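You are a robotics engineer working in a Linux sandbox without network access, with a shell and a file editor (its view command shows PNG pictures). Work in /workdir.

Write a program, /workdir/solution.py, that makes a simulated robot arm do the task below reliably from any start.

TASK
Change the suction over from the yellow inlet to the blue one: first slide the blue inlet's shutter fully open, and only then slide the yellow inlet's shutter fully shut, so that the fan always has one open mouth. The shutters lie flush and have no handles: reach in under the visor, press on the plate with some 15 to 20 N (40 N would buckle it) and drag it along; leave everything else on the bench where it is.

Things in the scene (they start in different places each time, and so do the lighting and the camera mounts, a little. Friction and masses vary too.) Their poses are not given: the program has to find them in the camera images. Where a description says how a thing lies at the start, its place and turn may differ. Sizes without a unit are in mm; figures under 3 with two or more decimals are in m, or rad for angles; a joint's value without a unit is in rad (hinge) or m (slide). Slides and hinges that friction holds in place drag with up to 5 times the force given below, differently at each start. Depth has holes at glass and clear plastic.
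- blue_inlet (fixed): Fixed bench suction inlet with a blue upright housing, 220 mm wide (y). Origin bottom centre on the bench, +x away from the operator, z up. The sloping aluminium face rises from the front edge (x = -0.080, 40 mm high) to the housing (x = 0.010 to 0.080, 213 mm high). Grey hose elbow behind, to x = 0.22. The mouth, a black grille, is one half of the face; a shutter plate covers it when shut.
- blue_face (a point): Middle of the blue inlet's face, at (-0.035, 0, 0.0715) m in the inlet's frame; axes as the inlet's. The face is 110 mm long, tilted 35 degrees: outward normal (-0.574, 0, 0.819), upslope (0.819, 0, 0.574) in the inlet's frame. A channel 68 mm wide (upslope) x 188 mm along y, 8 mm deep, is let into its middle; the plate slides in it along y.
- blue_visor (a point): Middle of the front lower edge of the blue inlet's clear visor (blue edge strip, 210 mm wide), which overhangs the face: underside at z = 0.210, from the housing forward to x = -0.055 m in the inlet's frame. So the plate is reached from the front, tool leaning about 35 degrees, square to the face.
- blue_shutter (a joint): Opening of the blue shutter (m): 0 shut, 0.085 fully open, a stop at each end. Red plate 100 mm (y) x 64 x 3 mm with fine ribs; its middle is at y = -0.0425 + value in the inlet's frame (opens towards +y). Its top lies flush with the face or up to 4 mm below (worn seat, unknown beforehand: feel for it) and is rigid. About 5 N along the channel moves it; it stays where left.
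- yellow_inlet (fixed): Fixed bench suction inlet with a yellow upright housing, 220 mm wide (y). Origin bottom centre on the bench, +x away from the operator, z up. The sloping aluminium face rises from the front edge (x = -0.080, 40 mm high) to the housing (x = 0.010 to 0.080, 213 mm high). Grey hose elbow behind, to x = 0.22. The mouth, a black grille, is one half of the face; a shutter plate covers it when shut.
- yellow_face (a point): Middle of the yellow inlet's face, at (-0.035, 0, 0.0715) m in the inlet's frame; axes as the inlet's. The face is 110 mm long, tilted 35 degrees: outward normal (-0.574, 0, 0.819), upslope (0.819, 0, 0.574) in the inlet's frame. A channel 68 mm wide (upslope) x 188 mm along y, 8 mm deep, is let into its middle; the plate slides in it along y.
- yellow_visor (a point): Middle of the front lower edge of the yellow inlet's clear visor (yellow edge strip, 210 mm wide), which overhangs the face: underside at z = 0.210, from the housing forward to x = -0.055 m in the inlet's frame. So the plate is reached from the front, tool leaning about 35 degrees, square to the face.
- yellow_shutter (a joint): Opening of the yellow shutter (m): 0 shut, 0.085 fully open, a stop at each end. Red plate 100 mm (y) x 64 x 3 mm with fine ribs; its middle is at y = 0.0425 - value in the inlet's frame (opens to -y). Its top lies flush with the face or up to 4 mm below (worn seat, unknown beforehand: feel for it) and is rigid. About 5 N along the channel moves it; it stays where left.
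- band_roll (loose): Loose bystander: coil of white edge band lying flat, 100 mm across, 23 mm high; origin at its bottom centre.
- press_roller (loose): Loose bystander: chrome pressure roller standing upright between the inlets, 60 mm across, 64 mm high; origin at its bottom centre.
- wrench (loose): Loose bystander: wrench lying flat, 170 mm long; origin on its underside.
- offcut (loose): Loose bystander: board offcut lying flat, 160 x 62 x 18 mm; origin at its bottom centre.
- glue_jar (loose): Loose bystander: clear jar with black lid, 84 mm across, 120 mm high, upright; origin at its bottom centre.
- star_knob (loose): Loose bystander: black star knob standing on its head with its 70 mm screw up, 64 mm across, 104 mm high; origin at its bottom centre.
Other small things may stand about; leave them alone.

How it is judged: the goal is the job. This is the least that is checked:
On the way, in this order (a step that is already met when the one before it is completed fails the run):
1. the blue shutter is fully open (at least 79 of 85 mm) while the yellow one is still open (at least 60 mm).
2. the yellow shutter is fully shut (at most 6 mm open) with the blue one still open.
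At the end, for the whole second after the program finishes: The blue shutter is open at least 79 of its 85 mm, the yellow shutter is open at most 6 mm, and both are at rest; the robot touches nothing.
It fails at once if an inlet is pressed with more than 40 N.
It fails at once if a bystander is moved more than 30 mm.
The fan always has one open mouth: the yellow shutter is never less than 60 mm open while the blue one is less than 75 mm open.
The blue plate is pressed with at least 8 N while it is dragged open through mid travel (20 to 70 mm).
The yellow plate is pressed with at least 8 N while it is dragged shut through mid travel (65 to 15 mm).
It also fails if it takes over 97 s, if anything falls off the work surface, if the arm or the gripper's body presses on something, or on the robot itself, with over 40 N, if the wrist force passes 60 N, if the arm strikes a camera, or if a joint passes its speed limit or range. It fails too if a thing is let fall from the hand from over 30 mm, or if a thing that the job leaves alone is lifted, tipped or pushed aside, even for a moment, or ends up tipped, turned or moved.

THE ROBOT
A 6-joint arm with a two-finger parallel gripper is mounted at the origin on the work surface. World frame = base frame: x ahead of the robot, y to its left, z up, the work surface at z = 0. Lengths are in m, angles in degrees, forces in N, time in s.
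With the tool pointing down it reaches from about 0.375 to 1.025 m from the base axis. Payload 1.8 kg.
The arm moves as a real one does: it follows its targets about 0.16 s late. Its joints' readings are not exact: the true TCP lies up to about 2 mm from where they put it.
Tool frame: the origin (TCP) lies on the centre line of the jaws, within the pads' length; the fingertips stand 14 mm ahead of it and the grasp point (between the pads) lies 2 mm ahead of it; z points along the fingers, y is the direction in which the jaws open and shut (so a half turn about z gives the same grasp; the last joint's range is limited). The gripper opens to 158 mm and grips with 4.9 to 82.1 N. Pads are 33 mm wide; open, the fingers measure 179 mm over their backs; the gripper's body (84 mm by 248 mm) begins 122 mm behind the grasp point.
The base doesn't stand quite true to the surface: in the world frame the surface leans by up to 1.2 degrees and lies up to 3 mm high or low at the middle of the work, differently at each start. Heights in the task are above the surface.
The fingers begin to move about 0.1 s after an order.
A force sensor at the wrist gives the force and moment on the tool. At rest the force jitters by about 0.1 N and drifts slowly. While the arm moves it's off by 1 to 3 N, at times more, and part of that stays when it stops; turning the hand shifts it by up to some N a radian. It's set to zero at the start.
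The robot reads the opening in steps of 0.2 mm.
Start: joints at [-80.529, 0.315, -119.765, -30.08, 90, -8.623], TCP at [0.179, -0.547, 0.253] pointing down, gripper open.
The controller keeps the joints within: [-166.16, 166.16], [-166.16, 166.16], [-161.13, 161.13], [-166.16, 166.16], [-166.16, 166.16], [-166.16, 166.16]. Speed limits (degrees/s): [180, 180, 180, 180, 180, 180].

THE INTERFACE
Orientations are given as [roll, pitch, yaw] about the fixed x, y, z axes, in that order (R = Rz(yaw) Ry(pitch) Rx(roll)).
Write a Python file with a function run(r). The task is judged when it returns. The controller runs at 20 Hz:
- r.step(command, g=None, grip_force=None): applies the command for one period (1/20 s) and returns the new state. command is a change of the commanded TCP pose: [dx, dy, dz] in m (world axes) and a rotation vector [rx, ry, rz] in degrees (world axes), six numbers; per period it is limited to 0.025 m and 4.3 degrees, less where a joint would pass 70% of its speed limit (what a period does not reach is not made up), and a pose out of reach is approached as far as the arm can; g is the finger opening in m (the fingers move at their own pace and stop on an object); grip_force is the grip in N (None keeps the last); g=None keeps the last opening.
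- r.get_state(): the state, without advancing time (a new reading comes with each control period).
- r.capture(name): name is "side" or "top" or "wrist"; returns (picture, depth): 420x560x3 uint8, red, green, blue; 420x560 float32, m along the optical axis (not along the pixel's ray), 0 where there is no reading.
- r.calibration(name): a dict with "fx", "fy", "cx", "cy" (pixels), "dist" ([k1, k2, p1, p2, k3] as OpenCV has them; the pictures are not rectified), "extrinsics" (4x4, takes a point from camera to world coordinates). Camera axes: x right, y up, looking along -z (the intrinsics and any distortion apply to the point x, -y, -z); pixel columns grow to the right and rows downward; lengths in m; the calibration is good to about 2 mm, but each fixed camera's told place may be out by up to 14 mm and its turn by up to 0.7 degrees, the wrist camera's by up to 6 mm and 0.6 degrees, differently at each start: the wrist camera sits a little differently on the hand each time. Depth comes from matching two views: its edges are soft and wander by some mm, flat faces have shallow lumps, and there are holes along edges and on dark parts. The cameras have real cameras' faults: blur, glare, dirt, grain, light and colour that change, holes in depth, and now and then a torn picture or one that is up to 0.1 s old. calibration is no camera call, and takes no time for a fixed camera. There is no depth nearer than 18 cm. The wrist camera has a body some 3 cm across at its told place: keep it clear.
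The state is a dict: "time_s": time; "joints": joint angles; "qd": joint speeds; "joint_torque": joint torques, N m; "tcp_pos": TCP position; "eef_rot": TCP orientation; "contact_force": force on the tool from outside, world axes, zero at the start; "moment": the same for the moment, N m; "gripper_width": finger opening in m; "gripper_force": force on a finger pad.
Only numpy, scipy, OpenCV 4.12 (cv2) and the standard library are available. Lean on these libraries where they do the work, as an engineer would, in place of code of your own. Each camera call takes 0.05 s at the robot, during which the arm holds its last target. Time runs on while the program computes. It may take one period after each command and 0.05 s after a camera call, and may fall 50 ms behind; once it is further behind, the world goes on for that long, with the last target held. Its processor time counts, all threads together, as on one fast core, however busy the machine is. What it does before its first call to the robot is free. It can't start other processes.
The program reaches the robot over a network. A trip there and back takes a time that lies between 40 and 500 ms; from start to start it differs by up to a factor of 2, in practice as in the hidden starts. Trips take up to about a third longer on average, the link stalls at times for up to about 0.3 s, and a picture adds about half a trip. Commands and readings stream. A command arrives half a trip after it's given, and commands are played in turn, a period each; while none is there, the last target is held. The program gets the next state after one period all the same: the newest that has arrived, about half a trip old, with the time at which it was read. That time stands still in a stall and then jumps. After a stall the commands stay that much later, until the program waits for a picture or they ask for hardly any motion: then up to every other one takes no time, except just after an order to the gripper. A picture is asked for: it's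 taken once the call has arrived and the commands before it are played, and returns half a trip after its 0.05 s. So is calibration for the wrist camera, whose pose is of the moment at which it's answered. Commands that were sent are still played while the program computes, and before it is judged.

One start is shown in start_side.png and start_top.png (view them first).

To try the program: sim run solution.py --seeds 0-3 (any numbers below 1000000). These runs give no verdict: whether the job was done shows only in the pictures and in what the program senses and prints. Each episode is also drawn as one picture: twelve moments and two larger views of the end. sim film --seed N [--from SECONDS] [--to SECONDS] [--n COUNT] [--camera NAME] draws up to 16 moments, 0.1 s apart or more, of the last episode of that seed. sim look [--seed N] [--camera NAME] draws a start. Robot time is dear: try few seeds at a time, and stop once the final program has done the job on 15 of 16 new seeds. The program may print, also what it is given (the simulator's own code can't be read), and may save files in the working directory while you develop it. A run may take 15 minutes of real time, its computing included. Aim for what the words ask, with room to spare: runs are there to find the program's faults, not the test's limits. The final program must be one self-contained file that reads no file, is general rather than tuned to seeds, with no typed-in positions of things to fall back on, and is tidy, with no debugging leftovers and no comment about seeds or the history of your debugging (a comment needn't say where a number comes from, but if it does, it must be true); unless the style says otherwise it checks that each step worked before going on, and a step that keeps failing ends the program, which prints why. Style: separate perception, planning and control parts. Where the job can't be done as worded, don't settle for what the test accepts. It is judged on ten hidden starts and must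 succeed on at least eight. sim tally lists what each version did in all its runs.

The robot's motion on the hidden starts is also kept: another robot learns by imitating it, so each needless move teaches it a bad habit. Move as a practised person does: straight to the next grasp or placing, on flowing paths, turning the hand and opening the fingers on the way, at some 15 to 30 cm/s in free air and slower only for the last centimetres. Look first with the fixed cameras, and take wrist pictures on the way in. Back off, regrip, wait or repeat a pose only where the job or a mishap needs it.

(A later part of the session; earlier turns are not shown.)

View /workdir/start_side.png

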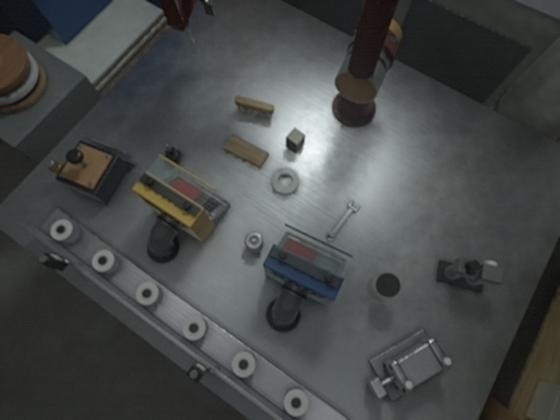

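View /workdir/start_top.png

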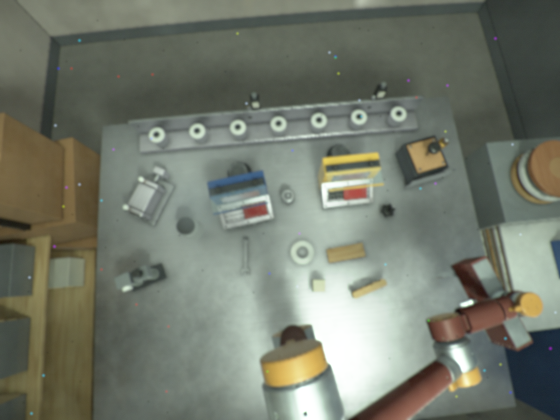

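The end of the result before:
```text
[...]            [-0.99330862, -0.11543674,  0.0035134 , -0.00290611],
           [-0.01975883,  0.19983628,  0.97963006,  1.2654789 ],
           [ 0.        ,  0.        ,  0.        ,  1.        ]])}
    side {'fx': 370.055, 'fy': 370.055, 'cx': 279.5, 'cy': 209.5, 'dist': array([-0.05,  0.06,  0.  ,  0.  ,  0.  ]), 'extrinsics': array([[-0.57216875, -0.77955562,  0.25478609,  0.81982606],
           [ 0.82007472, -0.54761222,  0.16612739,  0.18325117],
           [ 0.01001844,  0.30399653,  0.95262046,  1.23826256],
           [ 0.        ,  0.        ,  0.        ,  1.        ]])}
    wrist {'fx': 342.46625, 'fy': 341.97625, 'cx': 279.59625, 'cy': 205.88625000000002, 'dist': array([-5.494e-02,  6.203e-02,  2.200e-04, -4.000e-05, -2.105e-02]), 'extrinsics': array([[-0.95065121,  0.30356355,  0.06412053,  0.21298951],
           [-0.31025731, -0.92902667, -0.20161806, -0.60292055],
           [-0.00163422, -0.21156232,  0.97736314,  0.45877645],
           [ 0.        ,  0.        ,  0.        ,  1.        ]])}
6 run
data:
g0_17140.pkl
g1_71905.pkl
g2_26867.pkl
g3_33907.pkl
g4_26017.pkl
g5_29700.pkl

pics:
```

```bash
cd /workdir; cat > v.py <<'E'
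import pickle,glob,cv2,numpy as np
fs=sorted(glob.glob('data/g*.pkl'))
rows=[]
for f in fs:
    d=pickle.load(open(f,'rb'))
    im,dp,c=d['top']
    a=cv2.resize(im[110:290,150:430,::-1],None,fx=3,fy=3,interpolation=cv2.INTER_CUBIC)
    b=cv2.applyColorMap(np.clip((dp[110:290,150:430]-1.0)/0.45*255,0,255).astype('u1'),cv2.COLORMAP_TURBO)
    b=cv2.resize(b,None,fx=3,fy=3,interpolation=cv2.INTER_NEAREST)
    rows.append(np.hstack([a,b]))
cv2.imwrite('pics/a.png',np.vstack(rows[:3]));cv2.imwrite('pics/b.png',np.vstack(rows[3:]))
d=pickle.load(open(fs[0],'rb'))
cv2.imwrite('pics/c.png',np.hstack([d['wrist'][0][...,::-1],d['side'][0][...,::-1],cv2.applyColorMap(np.clip((d['side'][1]-0.9)/0.55*255,0,255).astype('u1'),cv2.COLORMAP_TURBO)]))
from scipy.spatial.transform import Rotation as R
for f in fs:
    d=pickle.load(open(f,'rb'));s=d['s'];T=np.eye(4);T[:3,:3]=R.from_euler('xyz',s['eef_rot'],degrees=True).as_matrix();T[:3,3]=s['tcp_pos']
    print(np.round(np.linalg.inv(T)@d['wrist'][2]['extrinsics'],4), s['tcp_pos'],s['contact_force'])
E
python3 v.py
```

View /workdir/pics/a.png

View /workdir/pics/b.png

View /workdir/pics/c.png

```text
[[-4.000e-04  9.807e-01  1.955e-01  6.760e-02]
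 [ 1.000e+00  5.000e-04 -7.000e-04 -1.460e-02]
 [-8.000e-04  1.955e-01 -9.807e-01 -2.143e-01]
 [ 0.000e+00  0.000e+00  0.000e+00  1.000e+00]] [ 0.17832471 -0.54433366  0.24836256] [-0.17130874 -0.05506463 -0.13574789]
[[-4.000e-04  9.803e-01  1.975e-01  6.730e-02]
 [ 1.000e+00  5.000e-04 -4.000e-04 -1.470e-02]
 [-5.000e-04  1.975e-01 -9.803e-01 -2.132e-01]
 [ 0.000e+00  0.000e+00  0.000e+00  1.000e+00]] [ 0.17754181 -0.53982362  0.24340629] [-0.15594792  0.32706725 -0.90122877]
[[-4.000e-04  9.806e-01  1.959e-01  6.750e-02]
 [ 1.000e+00  6.000e-04 -7.000e-04 -1.460e-02]
 [-8.000e-04  1.959e-01 -9.806e-01 -2.141e-01]
 [ 0.000e+00  0.000e+00  0.000e+00  1.000e+00]] [ 0.17756228 -0.53934365  0.24275163] [ 0.15726384  0.6894351  -1.8005579 ]
[[-4.000e-04  9.807e-01  1.955e-01  6.760e-02]
 [ 1.000e+00  5.000e-04 -7.000e-04 -1.460e-02]
 [-8.000e-04  1.955e-01 -9.807e-01 -2.143e-01]
 [ 0.000e+00  0.000e+00  0.000e+00  1.000e+00]] [ 0.17809207 -0.54441532  0.24833156] [-0.20263786  0.13127277 -0.01985778]
[[-4.000e-04  9.807e-01  1.956e-01  6.760e-02]
 [ 1.000e+00  6.000e-04 -8.000e-04 -1.460e-02]
 [-9.000e-04  1.956e-01 -9.807e-01 -2.142e-01]
 [ 0.000e+00  0.000e+00  0.000e+00  1.000e+00]] [ 0.17752751 -0.53977761  0.24562186] [ 0.17620432  0.1418508  -0.74265604]
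[[-4.000e-04  9.807e-01  1.955e-01  6.760e-02]
 [ 1.000e+00  5.000e-04 -7.000e-04 -1.470e-02]
 [-8.000e-04  1.955e-01 -9.807e-01 -2.143e-01]
 [ 0.000e+00  0.000e+00  0.000e+00  1.000e+00]] [ 0.17727441 -0.53941267  0.24271953] [ 0.20482382  0.64006799 -1.18396413]
```

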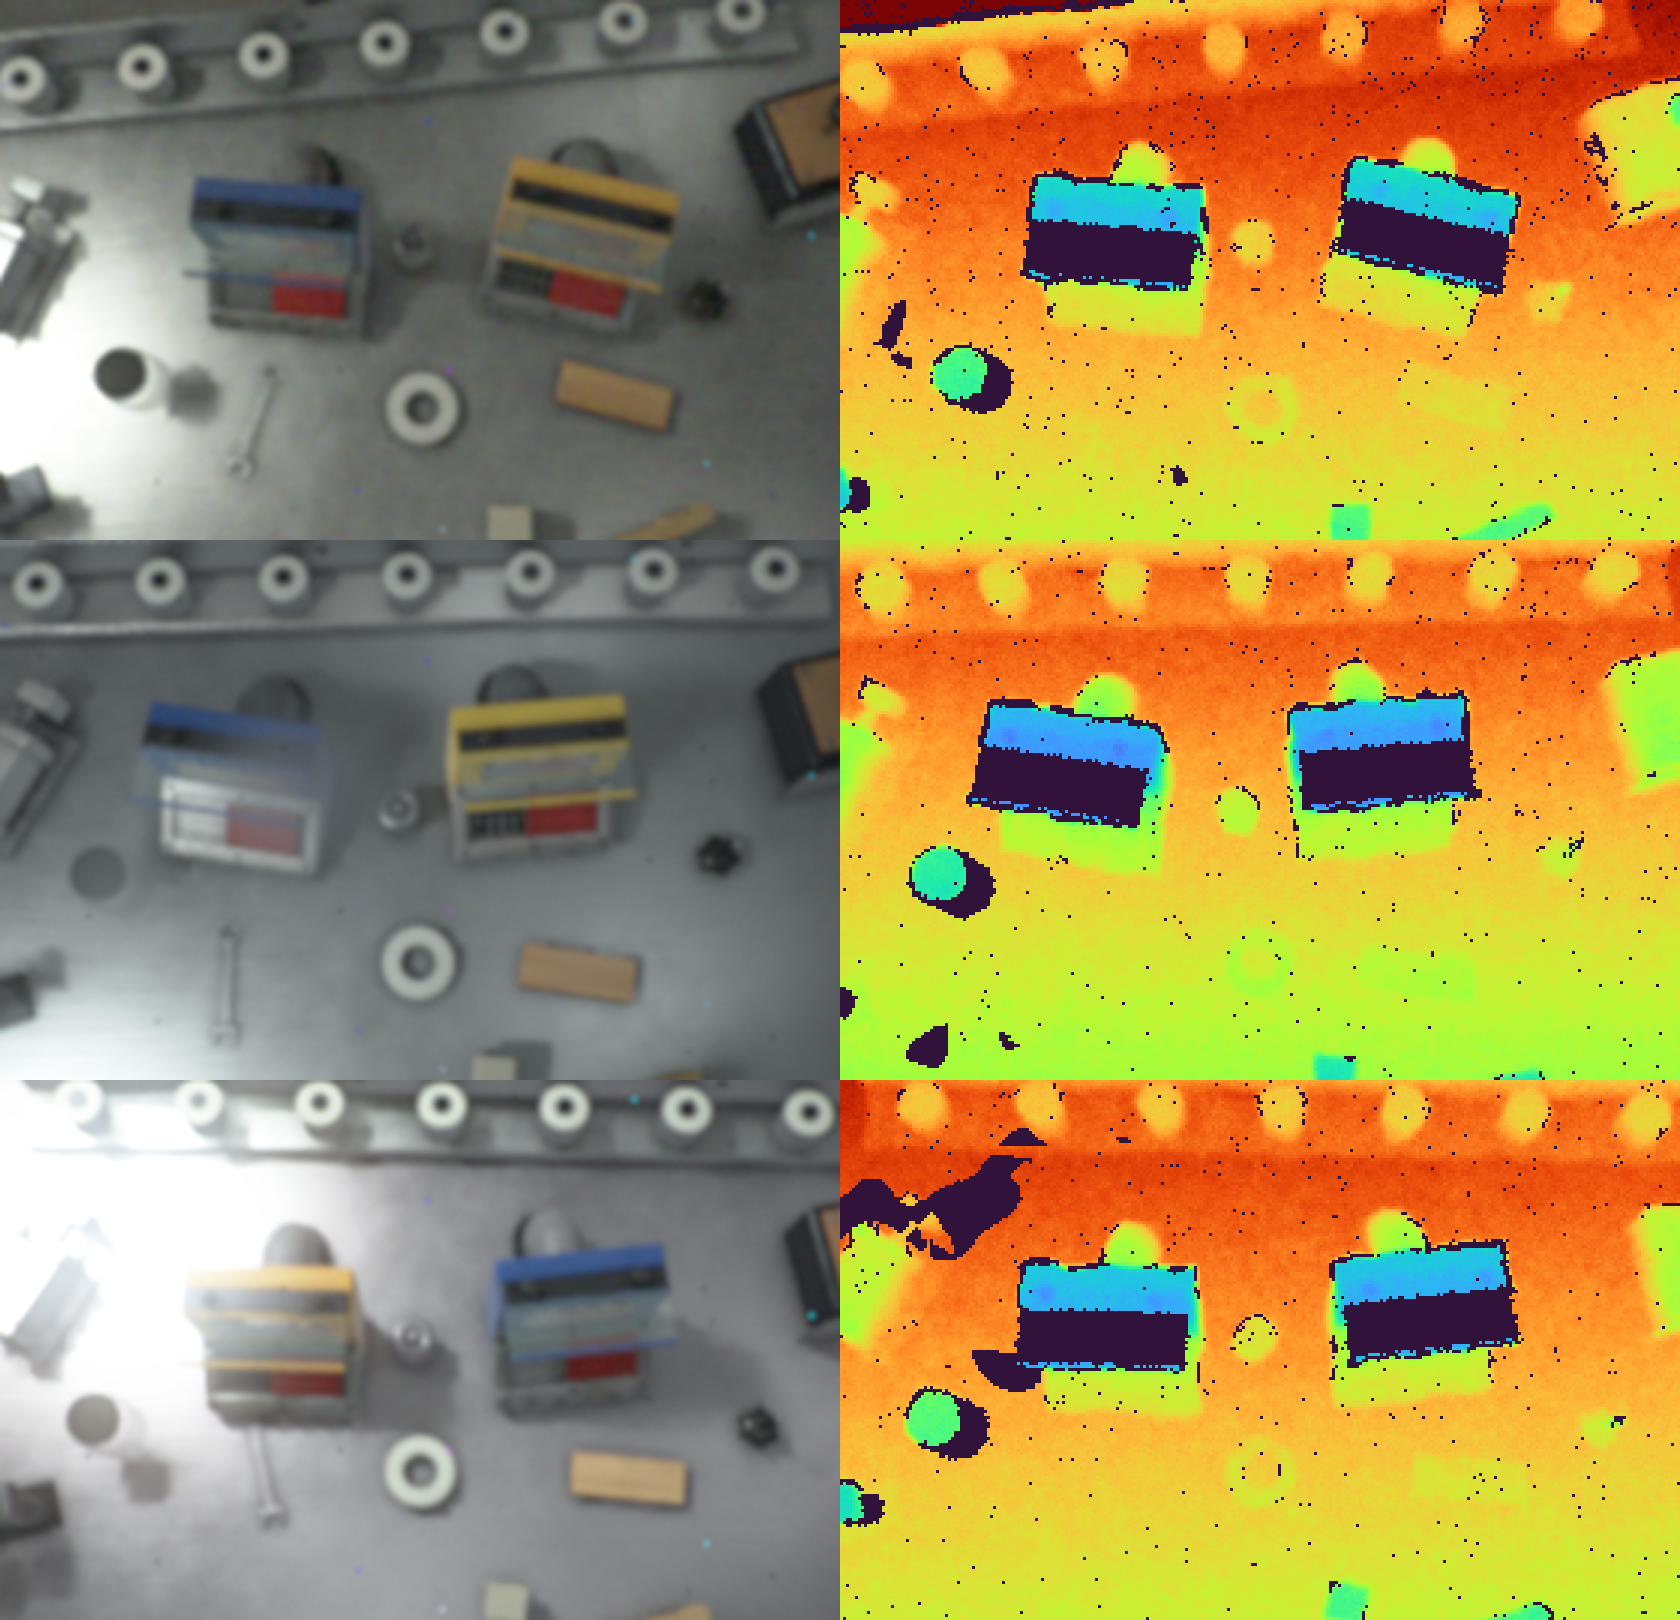

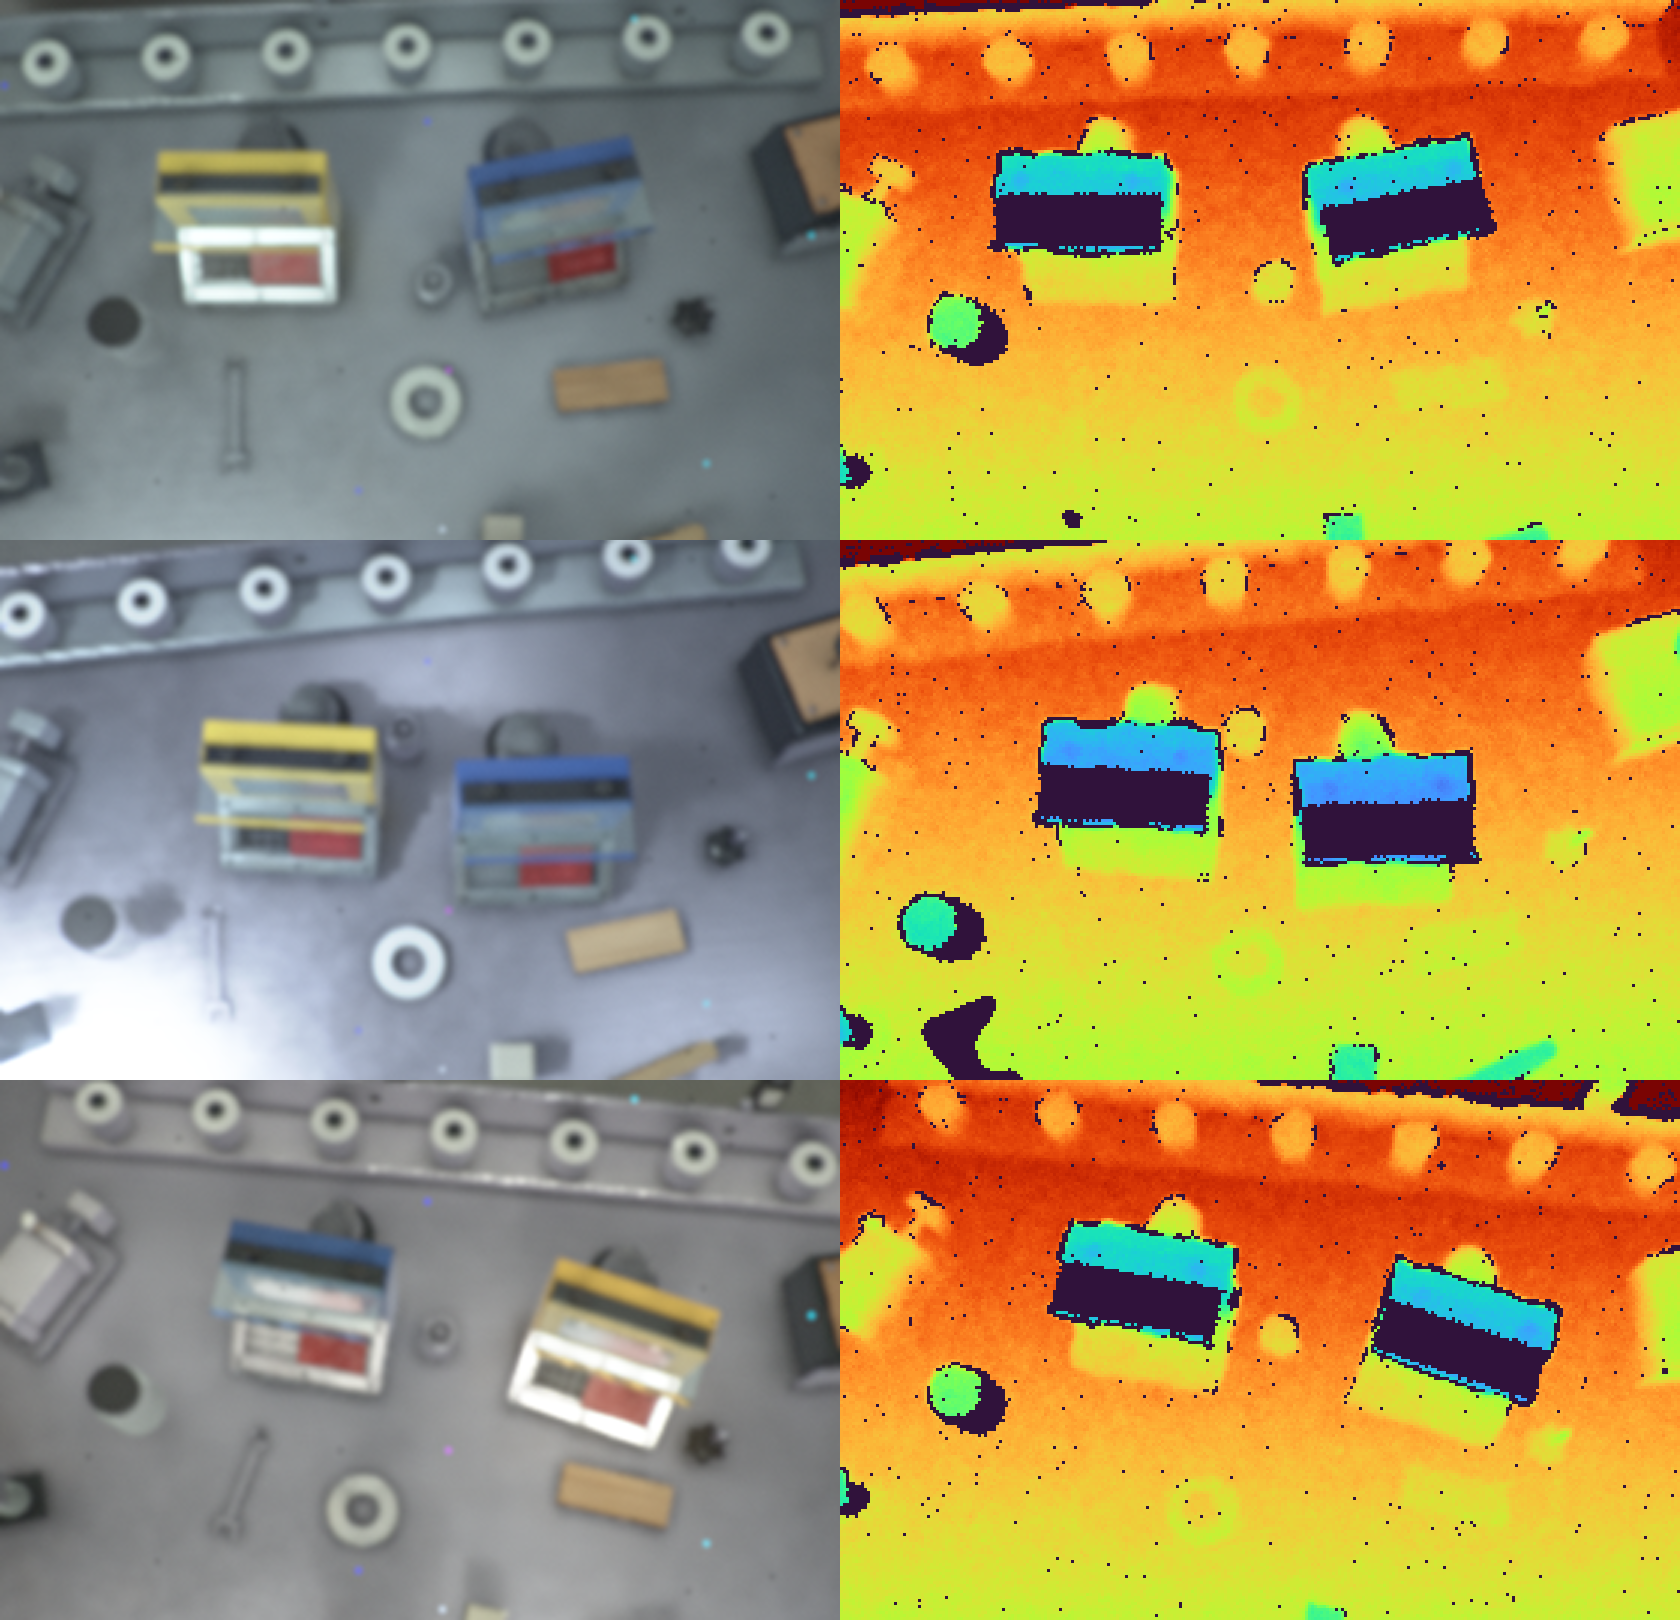

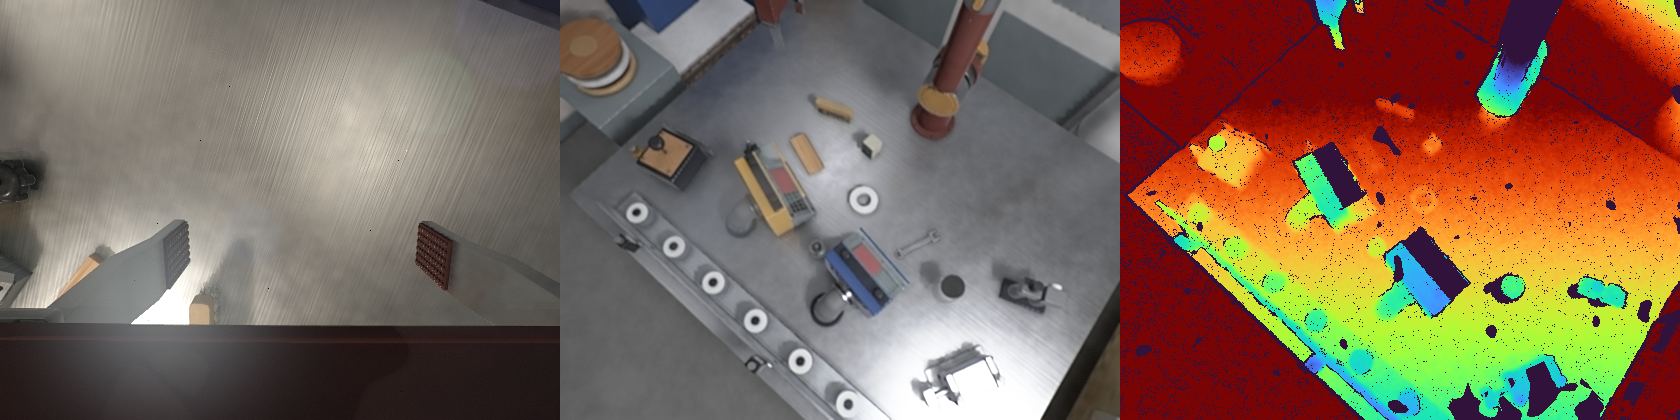

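```bash
cd /workdir; cat > p1.py <<'E'
import pickle,glob,cv2,numpy as np,time
def cloud(depth,cal):
    h,w=depth.shape
    K=np.array([[cal['fx'],0,cal['cx']],[0,cal['fy'],cal['cy']],[0,0,1]])
    uv=np.stack(np.meshgrid(np.arange(w),np.arange(h)),-1).astype('f4').reshape(-1,1,2)
    xy=cv2.undistortPoints(uv,K,cal['dist']).reshape(h,w,2)
    P=np.dstack([xy[...,0],-xy[...,1],-np.ones((h,w))])*depth[...,None]
    T=cal['extrinsics'];return P@T[:3,:3].T+T[:3,3]
out=[]
for f in sorted(glob.glob('data/g*.pkl')):
    d=pickle.load(open(f,'rb'));print(f);row=[]
    for n in ('top','top2','side'):
        im,dp,c=d[n];P=cloud(dp,c)
        q=P[(dp>0)&(abs(P[...,2])<.05)&(np.hypot(P[...,0],P[...,1])<1)][::7]
        A=np.c_[q[:,:2],np.ones(len(q))];k=np.ones(len(q),bool)
        for tol in (.02,.01,.006,.005):
            w=np.linalg.lstsq(A[k],q[k,2],rcond=None)[0];k=abs(A@w-q[:,2])<tol
        H=P[...,2]-P[...,:2]@w[:2]-w[2]
        m=((dp>0)&(abs(H-.215)<.02)).astype('u1')
        m2=cv2.morphologyEx(cv2.morphologyEx(m,cv2.MORPH_CLOSE,np.ones((2,2))),cv2.MORPH_OPEN,np.ones((3,3)))
        N,L=cv2.connectedComponents(m2)
        print(' ',n,np.round(w,4))
        for i in range(1,N):
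            s=(L==i)&(m>0)
            if s.sum()<200: continue
            p=P[s];r=cv2.minAreaRect(p[:,:2].astype('f4'))
            e,v=np.linalg.eigh(np.cov(p[:,:2].T));a=v[:,0]*np.sign(v[0,0])
            col=im[s].astype(float);yb=(col[:,0]+col[:,1])/2-col[:,2]
            print('    ',s.sum(),p.mean(0).round(3),np.round(r[0],3),np.round(r[1],3),round(r[2],1),np.degrees(np.arctan2(a[1],a[0])).round(1),np.sqrt(12*e).round(3),np.median(H[s]).round(4),np.percentile(yb,[15,85]))
        if n!='top2':
            g=np.zeros((400,600,3),'u1');ok=dp>0;u=((.6-P[ok][:,1])*500).astype(int);v=((1.0-P[ok][:,0])*500).astype(int);k=(u>=0)&(u<599)&(v>=0)&(v<399)
            cm=cv2.applyColorMap(np.clip(H[ok][k]/.25*255,0,255).astype('u1')[:,None],cv2.COLORMAP_TURBO)[:,0]
            o=np.argsort(H[ok][k])
            for a in (0,1):
              for b in (0,1): g[v[k][o]+a,u[k][o]+b]=cm[o]
            row.append(g)
    out.append(np.hstack(row))
cv2.imwrite('pics/a.png',np.vstack(out[:3]))
E
python3 p1.py
```

View /workdir/pics/a.png

```text
data/g0_17140.pkl
  top [ 0.0077  0.0165 -0.0015]
     735 [0.865 1.092 0.237] [0.875 1.093] [0.047 0.376] 87.2 -87.7 [0.017 0.377] 0.2141 [20.5 27. ]
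     629 [ 0.669 -0.24   0.218] [ 0.67  -0.244] [0.211 0.06 ] 70.4 -20.3 [0.055 0.202] 0.2182 [ 0. 72.]
     653 [0.699 0.158 0.225] [0.701 0.161] [0.206 0.059] 78.7 -11.6 [0.056 0.207] 0.2189 [-38.5  -1.5]
  top2 [ 0.008   0.0168 -0.0017]
     739 [0.866 1.091 0.237] [0.873 1.093] [0.043 0.368] 87.4 -87.6 [0.016 0.38 ] 0.2129 [21. 28.]
     639 [ 0.667 -0.244  0.218] [ 0.669 -0.245] [0.212 0.061] 70.4 -20.2 [0.055 0.206] 0.2188 [ 0. 72.]
     661 [0.699 0.158 0.226] [0.7   0.163] [0.21 0.06] 79.5 -10.6 [0.056 0.208] 0.2194 [-38.5  -1.5]
  side [ 0.0129  0.0188 -0.014 ]
     618 [-0.526  0.227  0.192] [-0.523  0.219] [0.316 0.03 ] 89.1 0.3 [0.017 0.293] 0.2071 [-1.5  0. ]
     1244 [ 0.683 -0.222  0.207] [ 0.681 -0.228] [0.215 0.062] 70.1 -19.2 [0.058 0.21 ] 0.2161 [ 2.5 64.5]
     1469 [0.711 0.184 0.215] [0.71  0.174] [0.21  0.064] 80.1 -12.8 [0.06  0.198] 0.2167 [-57.5  -9.5]
data/g1_71905.pkl
  top [-0.0033  0.013   0.0049]
     797 [0.863 1.086 0.229] [0.887 1.094] [0.391 0.045] 0.1 -88.2 [0.018 0.378] 0.2132 [21. 24.]
     671 [ 0.695 -0.165  0.218] [ 0.697 -0.168] [0.058 0.21 ] 3.4 3.8 [0.055 0.204] 0.2175 [-2. 75.]
     675 [0.691 0.217 0.224] [0.692 0.22 ] [0.211 0.059] 78.4 -11.6 [0.054 0.21 ] 0.2184 [-41.95  -6.5 ]
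  top2 [-0.003   0.013   0.0047]
     796 [0.868 1.085 0.229] [0.877 1.084] [0.045 0.38 ] 87.6 -88.2 [0.017 0.38 ] 0.2134 [21. 24.]
     679 [ 0.695 -0.167  0.218] [ 0.697 -0.168] [0.057 0.214] 3.6 4.0 [0.055 0.206] 0.2183 [-2.  75.5]
     686 [0.692 0.218 0.224] [0.693 0.219] [0.21  0.058] 79.1 -11.0 [0.055 0.213] 0.2188 [-42.125  -6.   ]
  side [-0.0106  0.0164 -0.0008]
     474 [-0.556  0.304  0.22 ] [-0.555  0.31 ] [0.025 0.199] 0.1 0.8 [0.016 0.193] 0.2095 [-0.5  1. ]
     1514 [ 0.688 -0.155  0.205] [ 0.688 -0.161] [0.062 0.219] 4.3 3.9 [0.06  0.213] 0.2161 [ 2.5 66. ]
     1835 [0.682 0.231 0.212] [0.681 0.228] [0.215 0.067] 79.8 -11.3 [0.062 0.209] 0.2154 [-43.  -4.]
data/g2_26867.pkl
  top [ 0.0168 -0.0021 -0.0087]
     703 [0.831 1.085 0.216] [0.84  1.085] [0.12 0.39] 76.3 89.1 [0.062 0.384] 0.2125 [22.5 26. ]
     691 [ 0.668 -0.19   0.221] [ 0.67  -0.194] [0.06  0.213] 7.6 7.4 [0.056 0.205] 0.2176 [-63.5  -3.5]
     702 [0.64  0.204 0.219] [0.64  0.208] [0.214 0.059] 89.9 -0.6 [0.057 0.212] 0.2167 [-4.5 62. ]
  top2 [ 0.0175 -0.002  -0.009 ]
     705 [0.834 1.084 0.216] [0.846 1.092] [0.107 0.388] 78.6 89.2 [0.058 0.374] 0.2123 [23. 26.]
     672 [ 0.668 -0.189  0.221] [ 0.67  -0.193] [0.061 0.216] 7.9 8.0 [0.056 0.205] 0.218 [-63.5  -3. ]
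     696 [0.64  0.206 0.219] [0.641 0.207] [0.058 0.214] 0.1 -0.8 [0.057 0.208] 0.2167 [-5.    61.375]
  side [ 0.0226 -0.0055 -0.019 ]
     693 [-0.549  0.225  0.176] [-0.55   0.219] [0.318 0.032] 89.2 -0.1 [0.02  0.292] 0.208 [18.  19.5]
     1567 [ 0.677 -0.173  0.213] [ 0.678 -0.178] [0.069 0.217] 8.0 7.8 [0.062 0.213] 0.215 [-40.5    2.05]
     1871 [0.651 0.224 0.211] [0.649 0.223] [0.216 0.067] 89.5 -1.0 [0.062 0.209] 0.2159 [  9.5 102.5]
data/g3_33907.pkl
  top [-0.0193  0.0091  0.0032]
     1544 [ 1.427 -0.639  0.182] [ 1.427 -0.629] [0.035 1.313] 0.8 0.5 [0.02  1.321] 0.2127 [-28.5   0. ]
     1713 [1.433 0.686 0.194] [1.434 0.684] [1.276 0.031] 89.5 -0.2 [0.016 1.229] 0.2129 [-2.   1.5]
     659 [0.838 1.108 0.21 ] [0.843 1.107] [0.075 0.375] 82.2 -88.7 [0.034 0.384] 0.2124 [21.5 25. ]
     630 [ 0.703 -0.162  0.207] [ 0.704 -0.166] [0.057 0.212] 8.8 8.8 [0.055 0.207] 0.2188 [-57.   -9.5]
     609 [0.718 0.236 0.209] [0.72  0.237] [0.211 0.056] 86.9 -2.4 [0.052 0.207] 0.2181 [-5.5 86. ]
  top2 [-0.0196  0.0094  0.0033]
     1424 [ 1.426 -0.666  0.181] [ 1.425 -0.66 ] [0.032 1.24 ] 0.8 0.5 [0.019 1.262] 0.2125 [-29.5   0. ]
     1843 [1.433 0.652 0.194] [1.434 0.66 ] [1.328 0.031] 89.5 -0.2 [0.018 1.283] 0.2121 [-5.   1.5]
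     663 [0.838 1.107 0.21 ] [0.848 1.11 ] [0.068 0.377] 83.7 -88.4 [0.032 0.383] 0.2122 [21.5 25. ]
     637 [ 0.704 -0.16   0.206] [ 0.705 -0.165] [0.057 0.21 ] 8.5 9.1 [0.055 0.206] 0.2176 [-57.   -9.5]
     590 [0.717 0.234 0.21 ] [0.718 0.236] [0.208 0.053] 87.9 -3.1 [0.052 0.206] 0.2184 [-5.5 85.5]
  side [-0.0211 -0.0031  0.0075]
     481 [-0.541  0.364  0.227] [-0.539  0.354] [0.034 0.237] 0.8 0.3 [0.017 0.21 ] 0.2079 [-3.5 -1. ]
     1482 [ 0.718 -0.18   0.208] [ 0.716 -0.184] [0.062 0.214] 8.3 8.6 [0.059 0.212] 0.2148 [-50.5 -10. ]
     1802 [0.735 0.221 0.206] [0.734 0.22 ] [0.212 0.064] 88.3 -2.5 [0.06  0.207] 0.2148 [-2.5 85.5]
data/g4_26017.pkl
  top [-0.0011  0.0176 -0.0051]
     755 [0.854 1.08  0.226] [0.868 1.08 ] [0.044 0.371] 87.0 -88.1 [0.016 0.365] 0.2133 [20.5 24. ]
     709 [0.675 0.136 0.214] [0.678 0.138] [0.208 0.062] 81.6 -9.6 [0.056 0.208] 0.2171 [-10.5  98.5]
     695 [ 0.596 -0.174  0.209] [ 0.597 -0.177] [0.21 0.06] 85.0 -4.4 [0.055 0.203] 0.2178 [-79.  -11.5]
  top2 [-0.0011  0.0177 -0.0053]
     769 [0.851 1.079 0.227] [0.869 1.081] [0.041 0.38 ] 89.0 -87.6 [0.015 0.365] 0.2139 [20.5 24. ]
     695 [0.675 0.136 0.214] [0.675 0.14 ] [0.21  0.059] 82.7 -9.4 [0.055 0.208] 0.217 [-10.5  98.5]
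     699 [ 0.596 -0.173  0.209] [ 0.595 -0.174] [0.211 0.056] 86.8 -4.2 [0.055 0.204] 0.2171 [-79.  -11.5]
  side [0.0019 0.0237 0.0008]
     557 [-0.542  0.3    0.216] [-0.541  0.29 ] [0.283 0.031] 88.4 -0.1 [0.018 0.261] 0.2081 [-0.5  2.5]
     1403 [ 0.609 -0.162  0.213] [ 0.606 -0.167] [0.213 0.064] 86.9 -3.2 [0.06  0.208] 0.2157 [-54.5  -6.5]
     1721 [0.683 0.15  0.221] [0.683 0.147] [0.212 0.068] 81.2 -8.7 [0.061 0.205] 0.2152 [  5.5 108.5]
data/g5_29700.pkl
  top [-0.0155 -0.0023 -0.0012]
     671 [0.841 1.093 0.196] [0.844 1.097] [0.122 0.391] 74.3 87.0 [0.069 0.397] 0.212 [30.5 33.5]
     643 [0.7   0.169 0.205] [0.702 0.171] [0.21  0.059] 84.5 -5.6 [0.056 0.205] 0.217 [-46.    0.5]
     655 [ 0.667 -0.251  0.206] [ 0.667 -0.252] [0.212 0.061] 75.9 -13.6 [0.055 0.204] 0.2168 [ 5. 96.]
  top2 [-0.0153 -0.0024 -0.0012]
     656 [0.833 1.094 0.196] [0.84  1.096] [0.13  0.391] 71.5 86.9 [0.075 0.4  ] 0.2119 [31.5 34. ]
     645 [0.7   0.167 0.206] [0.702 0.172] [0.21  0.059] 83.7 -5.8 [0.055 0.206] 0.2178 [-47.    0.5]
     641 [ 0.667 -0.25   0.207] [ 0.667 -0.252] [0.21 0.06] 75.7 -14.3 [0.055 0.203] 0.2171 [ 5.  92.5]
  side [-0.0175  0.0024  0.0121]
     652 [-0.54   0.317  0.232] [-0.538  0.305] [0.342 0.053] 85.1 -0.2 [0.021 0.336] 0.2088 [ 9.5 14. ]
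     299 [-0.39   0.51   0.236] [-0.403  0.5  ] [0.139 0.03 ] 36.0 -53.7 [0.021 0.124] 0.2157 [ 9.35 14.5 ]
     1352 [ 0.684 -0.24   0.215] [ 0.683 -0.246] [0.216 0.063] 77.1 -12.2 [0.059 0.21 ] 0.2149 [10. 62.]
     1642 [0.712 0.173 0.215] [0.709 0.174] [0.21  0.065] 86.6 -5.6 [0.061 0.203] 0.2142 [-17.5   5. ]
```

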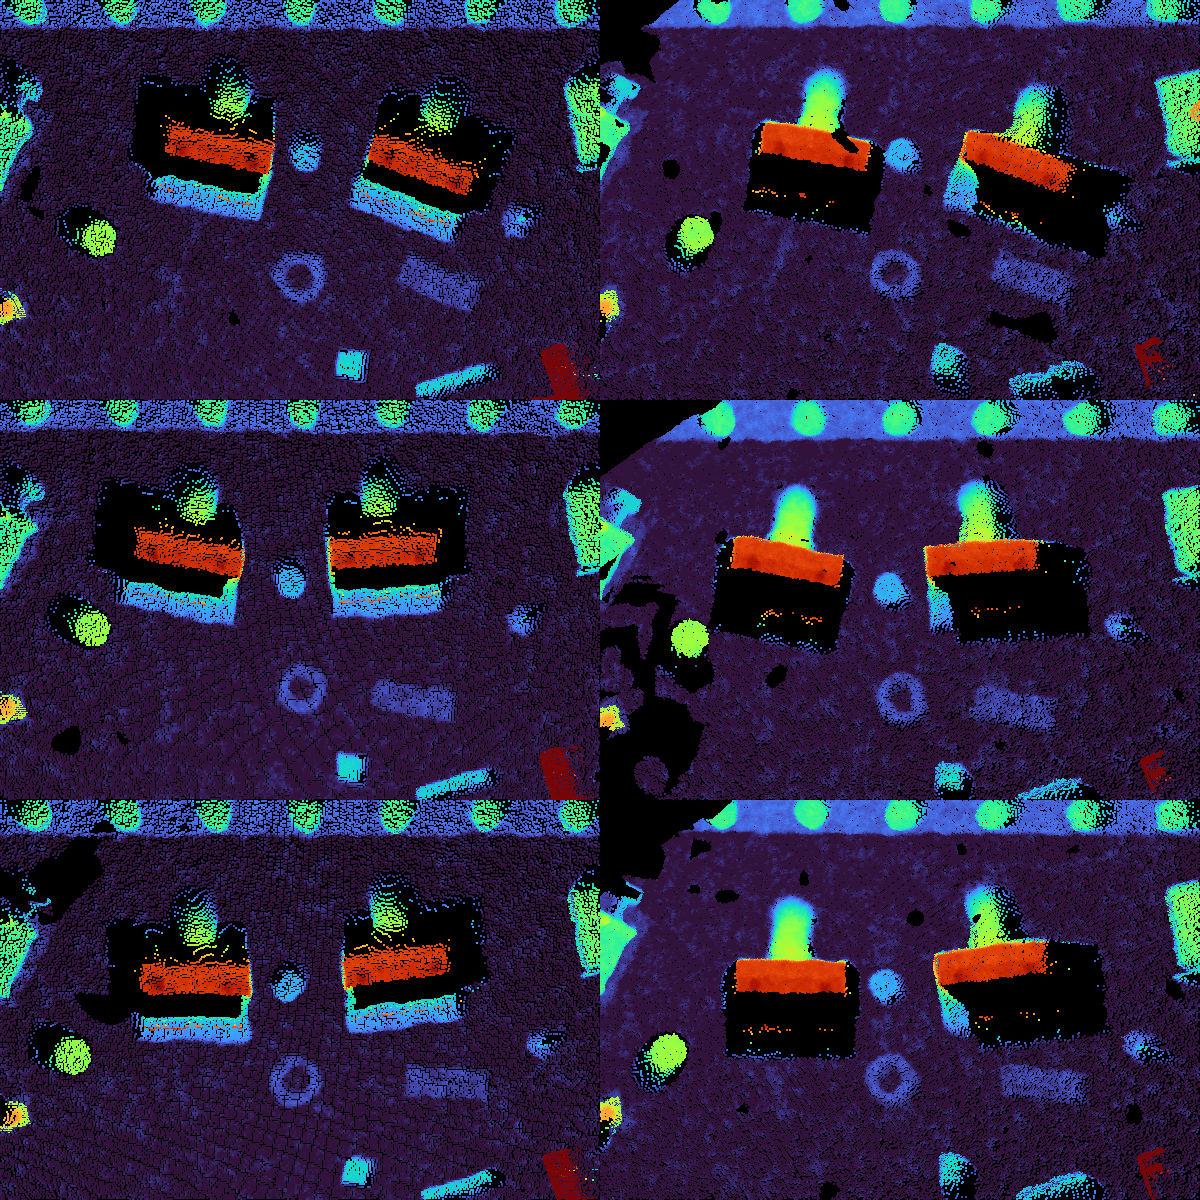

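```bash
cd /workdir; cat > base.py <<'E'
from dataclasses import dataclass
import cv2
import numpy as np
from scipy.spatial.transform import Rotation, Slerp
from scipy.interpolate import BPoly
DT=0.05
def cloud(depth,cal):
    h,w=depth.shape
    K=np.array([[cal['fx'],0,cal['cx']],[0,cal['fy'],cal['cy']],[0,0,1]])
    uv=np.stack(np.meshgrid(np.arange(w),np.arange(h)),-1).astype('f4').reshape(-1,1,2)
    xy=cv2.undistortPoints(uv,K,cal['dist']).reshape(h,w,2)
    P=np.dstack([xy[...,0],-xy[...,1],-np.ones((h,w))])*depth[...,None]
    T=cal['extrinsics'];return P@T[:3,:3].T+T[:3,3]
def find(im,dp,c):
    P=cloud(dp,c)
    q=P[(dp>0)&(abs(P[...,2])<.05)&(np.hypot(P[...,0],P[...,1])<1)][::7]
    A=np.c_[q[:,:2],np.ones(len(q))];k=np.ones(len(q),bool)
    for tol in (.02,.01,.006,.005):
        w=np.linalg.lstsq(A[k],q[k,2],rcond=None)[0];k=abs(A@w-q[:,2])<tol
    H=P[...,2]-P[...,:2]@w[:2]-w[2]
    m=((dp>0)&(abs(H-.215)<.02)).astype('u1')
    m2=cv2.morphologyEx(cv2.morphologyEx(m,cv2.MORPH_CLOSE,np.ones((2,2))),cv2.MORPH_OPEN,np.ones((3,3)))
    N,L=cv2.connectedComponents(m2);o={}
    for i in range(1,N):
        s=(L==i)&(m>0)
        if s.sum()<200: continue
        p=P[s];r=cv2.minAreaRect(p[:,:2].astype('f4'))
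        if not(.045<min(r[1])<.085 and .19<max(r[1])<.24): continue
        e,v=np.linalg.eigh(np.cov(p[:,:2].T));a=v[:,0]*np.sign(v[0,0])
        col=im[s].astype(float);yb=(col[:,0]+col[:,1])/2-col[:,2]
        xy=np.array(r[0])-a*.048
        o['yellow' if yb.mean()>0 else 'blue']=np.r_[xy,xy@w[:2]+w[2],np.arctan2(a[1],a[0])]
    return o
class Rec:
    def __init__(s,r): s.r=r;s.log=[];s.pics=[];s.cmd=np.zeros(3)
    def step(s,c,g=None,grip_force=None):
        st=s.r.step(c,g,grip_force);s.cmd=s.cmd+np.array(c[:3]);s.log.append((s.cmd.copy(),np.array(c),st));return st
    def get_state(s): return s.r.get_state()
    def capture(s,n):
        a=s.r.get_state();o=s.r.capture(n);s.pics.append([n,o[0],o[1],a,s.r.get_state(),len(s.log),None]);return o
    def calibration(s,n):
        c=s.r.calibration(n)
        if s.pics and s.pics[-1][0]==n: s.pics[-1][-1]=c
        return c
    def save(s,tag):
        import pickle,os
        k=len(os.listdir('/workdir/data'));f='/workdir/data/%s%03d.pkl'%(tag,k)
        pickle.dump((s.log,s.pics),open(f,'wb'));print(f)
E
cat base.py - > ex1.py <<'E'
def run(r0):
    r=Rec(r0)
    try: main(r)
    finally: r.save('e')
def main(r):
    o=[find(*r.capture(n),r.calibration(n)) for n in('top','side')]
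    s=r.get_state();C=dict(p=s['tcp_pos'].copy(),R=Rotation.from_euler('xyz',s['eef_rot'],degrees=True))
    def go(p,R=None):
        R=C['R'] if R is None else R
        s=r.step(np.r_[p-C['p'],(R*C['R'].inv()).as_rotvec(degrees=True)],g=0.0,grip_force=60);C['p']=p.copy();C['R']=R;return s
    def path(pts,R,T):
        b=BPoly(np.array([C['p'],*pts])[:,None,:],[0,1]);sl=Slerp([0,1],Rotation.concatenate([C['R'],R]))
        for t in np.linspace(0,1,int(T/DT)+1)[1:]:
            u=t*t*(3-2*t);go(b(u),sl(u))
    def hold(n):
        for i in range(n): s=go(C['p'])
        return s
    def fr(k):
        e=(o[0][k]+o[1][k])/2;Z=Rotation.from_euler('z',e[3])
        return e[:3]+Z.apply([-.035,0,.0715]),Z.apply([.819,0,.574]),Z.apply([0,1,0]),Z.apply([-.574,0,.819])
    f,u,y,n=fr('blue');R=Rotation.from_matrix(np.c_[u,-y,-n]);p=f-.0425*y
    print(f,u,y,n)
    path([np.array([.42,-.4,.33]),p+.33*n,p+.114*n],R,4.5)
    r.capture('wrist');r.calibration('wrist')
    hold(20);r.capture('wrist');r.calibration('wrist')
    path([p+.045*n],R,.8);s=hold(6);f0=s['contact_force']
    for i in range(200):
        s=go(C['p']-n*.0005)
        if (s['contact_force']-f0)@n>3:break
    hold(10)
    for i in range(100):
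        s=go(C['p']-n*.0002)
        if (s['contact_force']-f0)@n>15:break
    hold(15);r.capture('wrist');r.calibration('wrist')
    for i in range(75):
        F=s['contact_force']-f0
        s=go(C['p']+y*.0015+n*np.clip((F@n-17)*.00003,-.0005,.0005))
        if np.linalg.norm(F)>32:break
    hold(4);r.capture('wrist');r.calibration('wrist')
    path([C['p']+.1*n],R,1);hold(5);r.capture('wrist');r.calibration('wrist')
E
sim run ex1.py --seeds 0; ls pics
```

```text
seed 0: ran (15.97 s)
  peaks (forces smoothed over 0.04 s; joint_speed as a share of its limit): {'wrist_N': 40.87, 'joint_speed': 0.34}
  printed:
    [0.60528758 0.24040104 0.07255934] [ 0.80264948 -0.1628337   0.574     ] [0.19882015 0.98003599 0.        ] [-0.56254066  0.11412276  0.819     ]
    /workdir/data/e006.pkl
seed 0 drawn, picture: /workdir/pics/film_7_0.png
1 run
a.png
b.png
c.png
film_7_0.png
```

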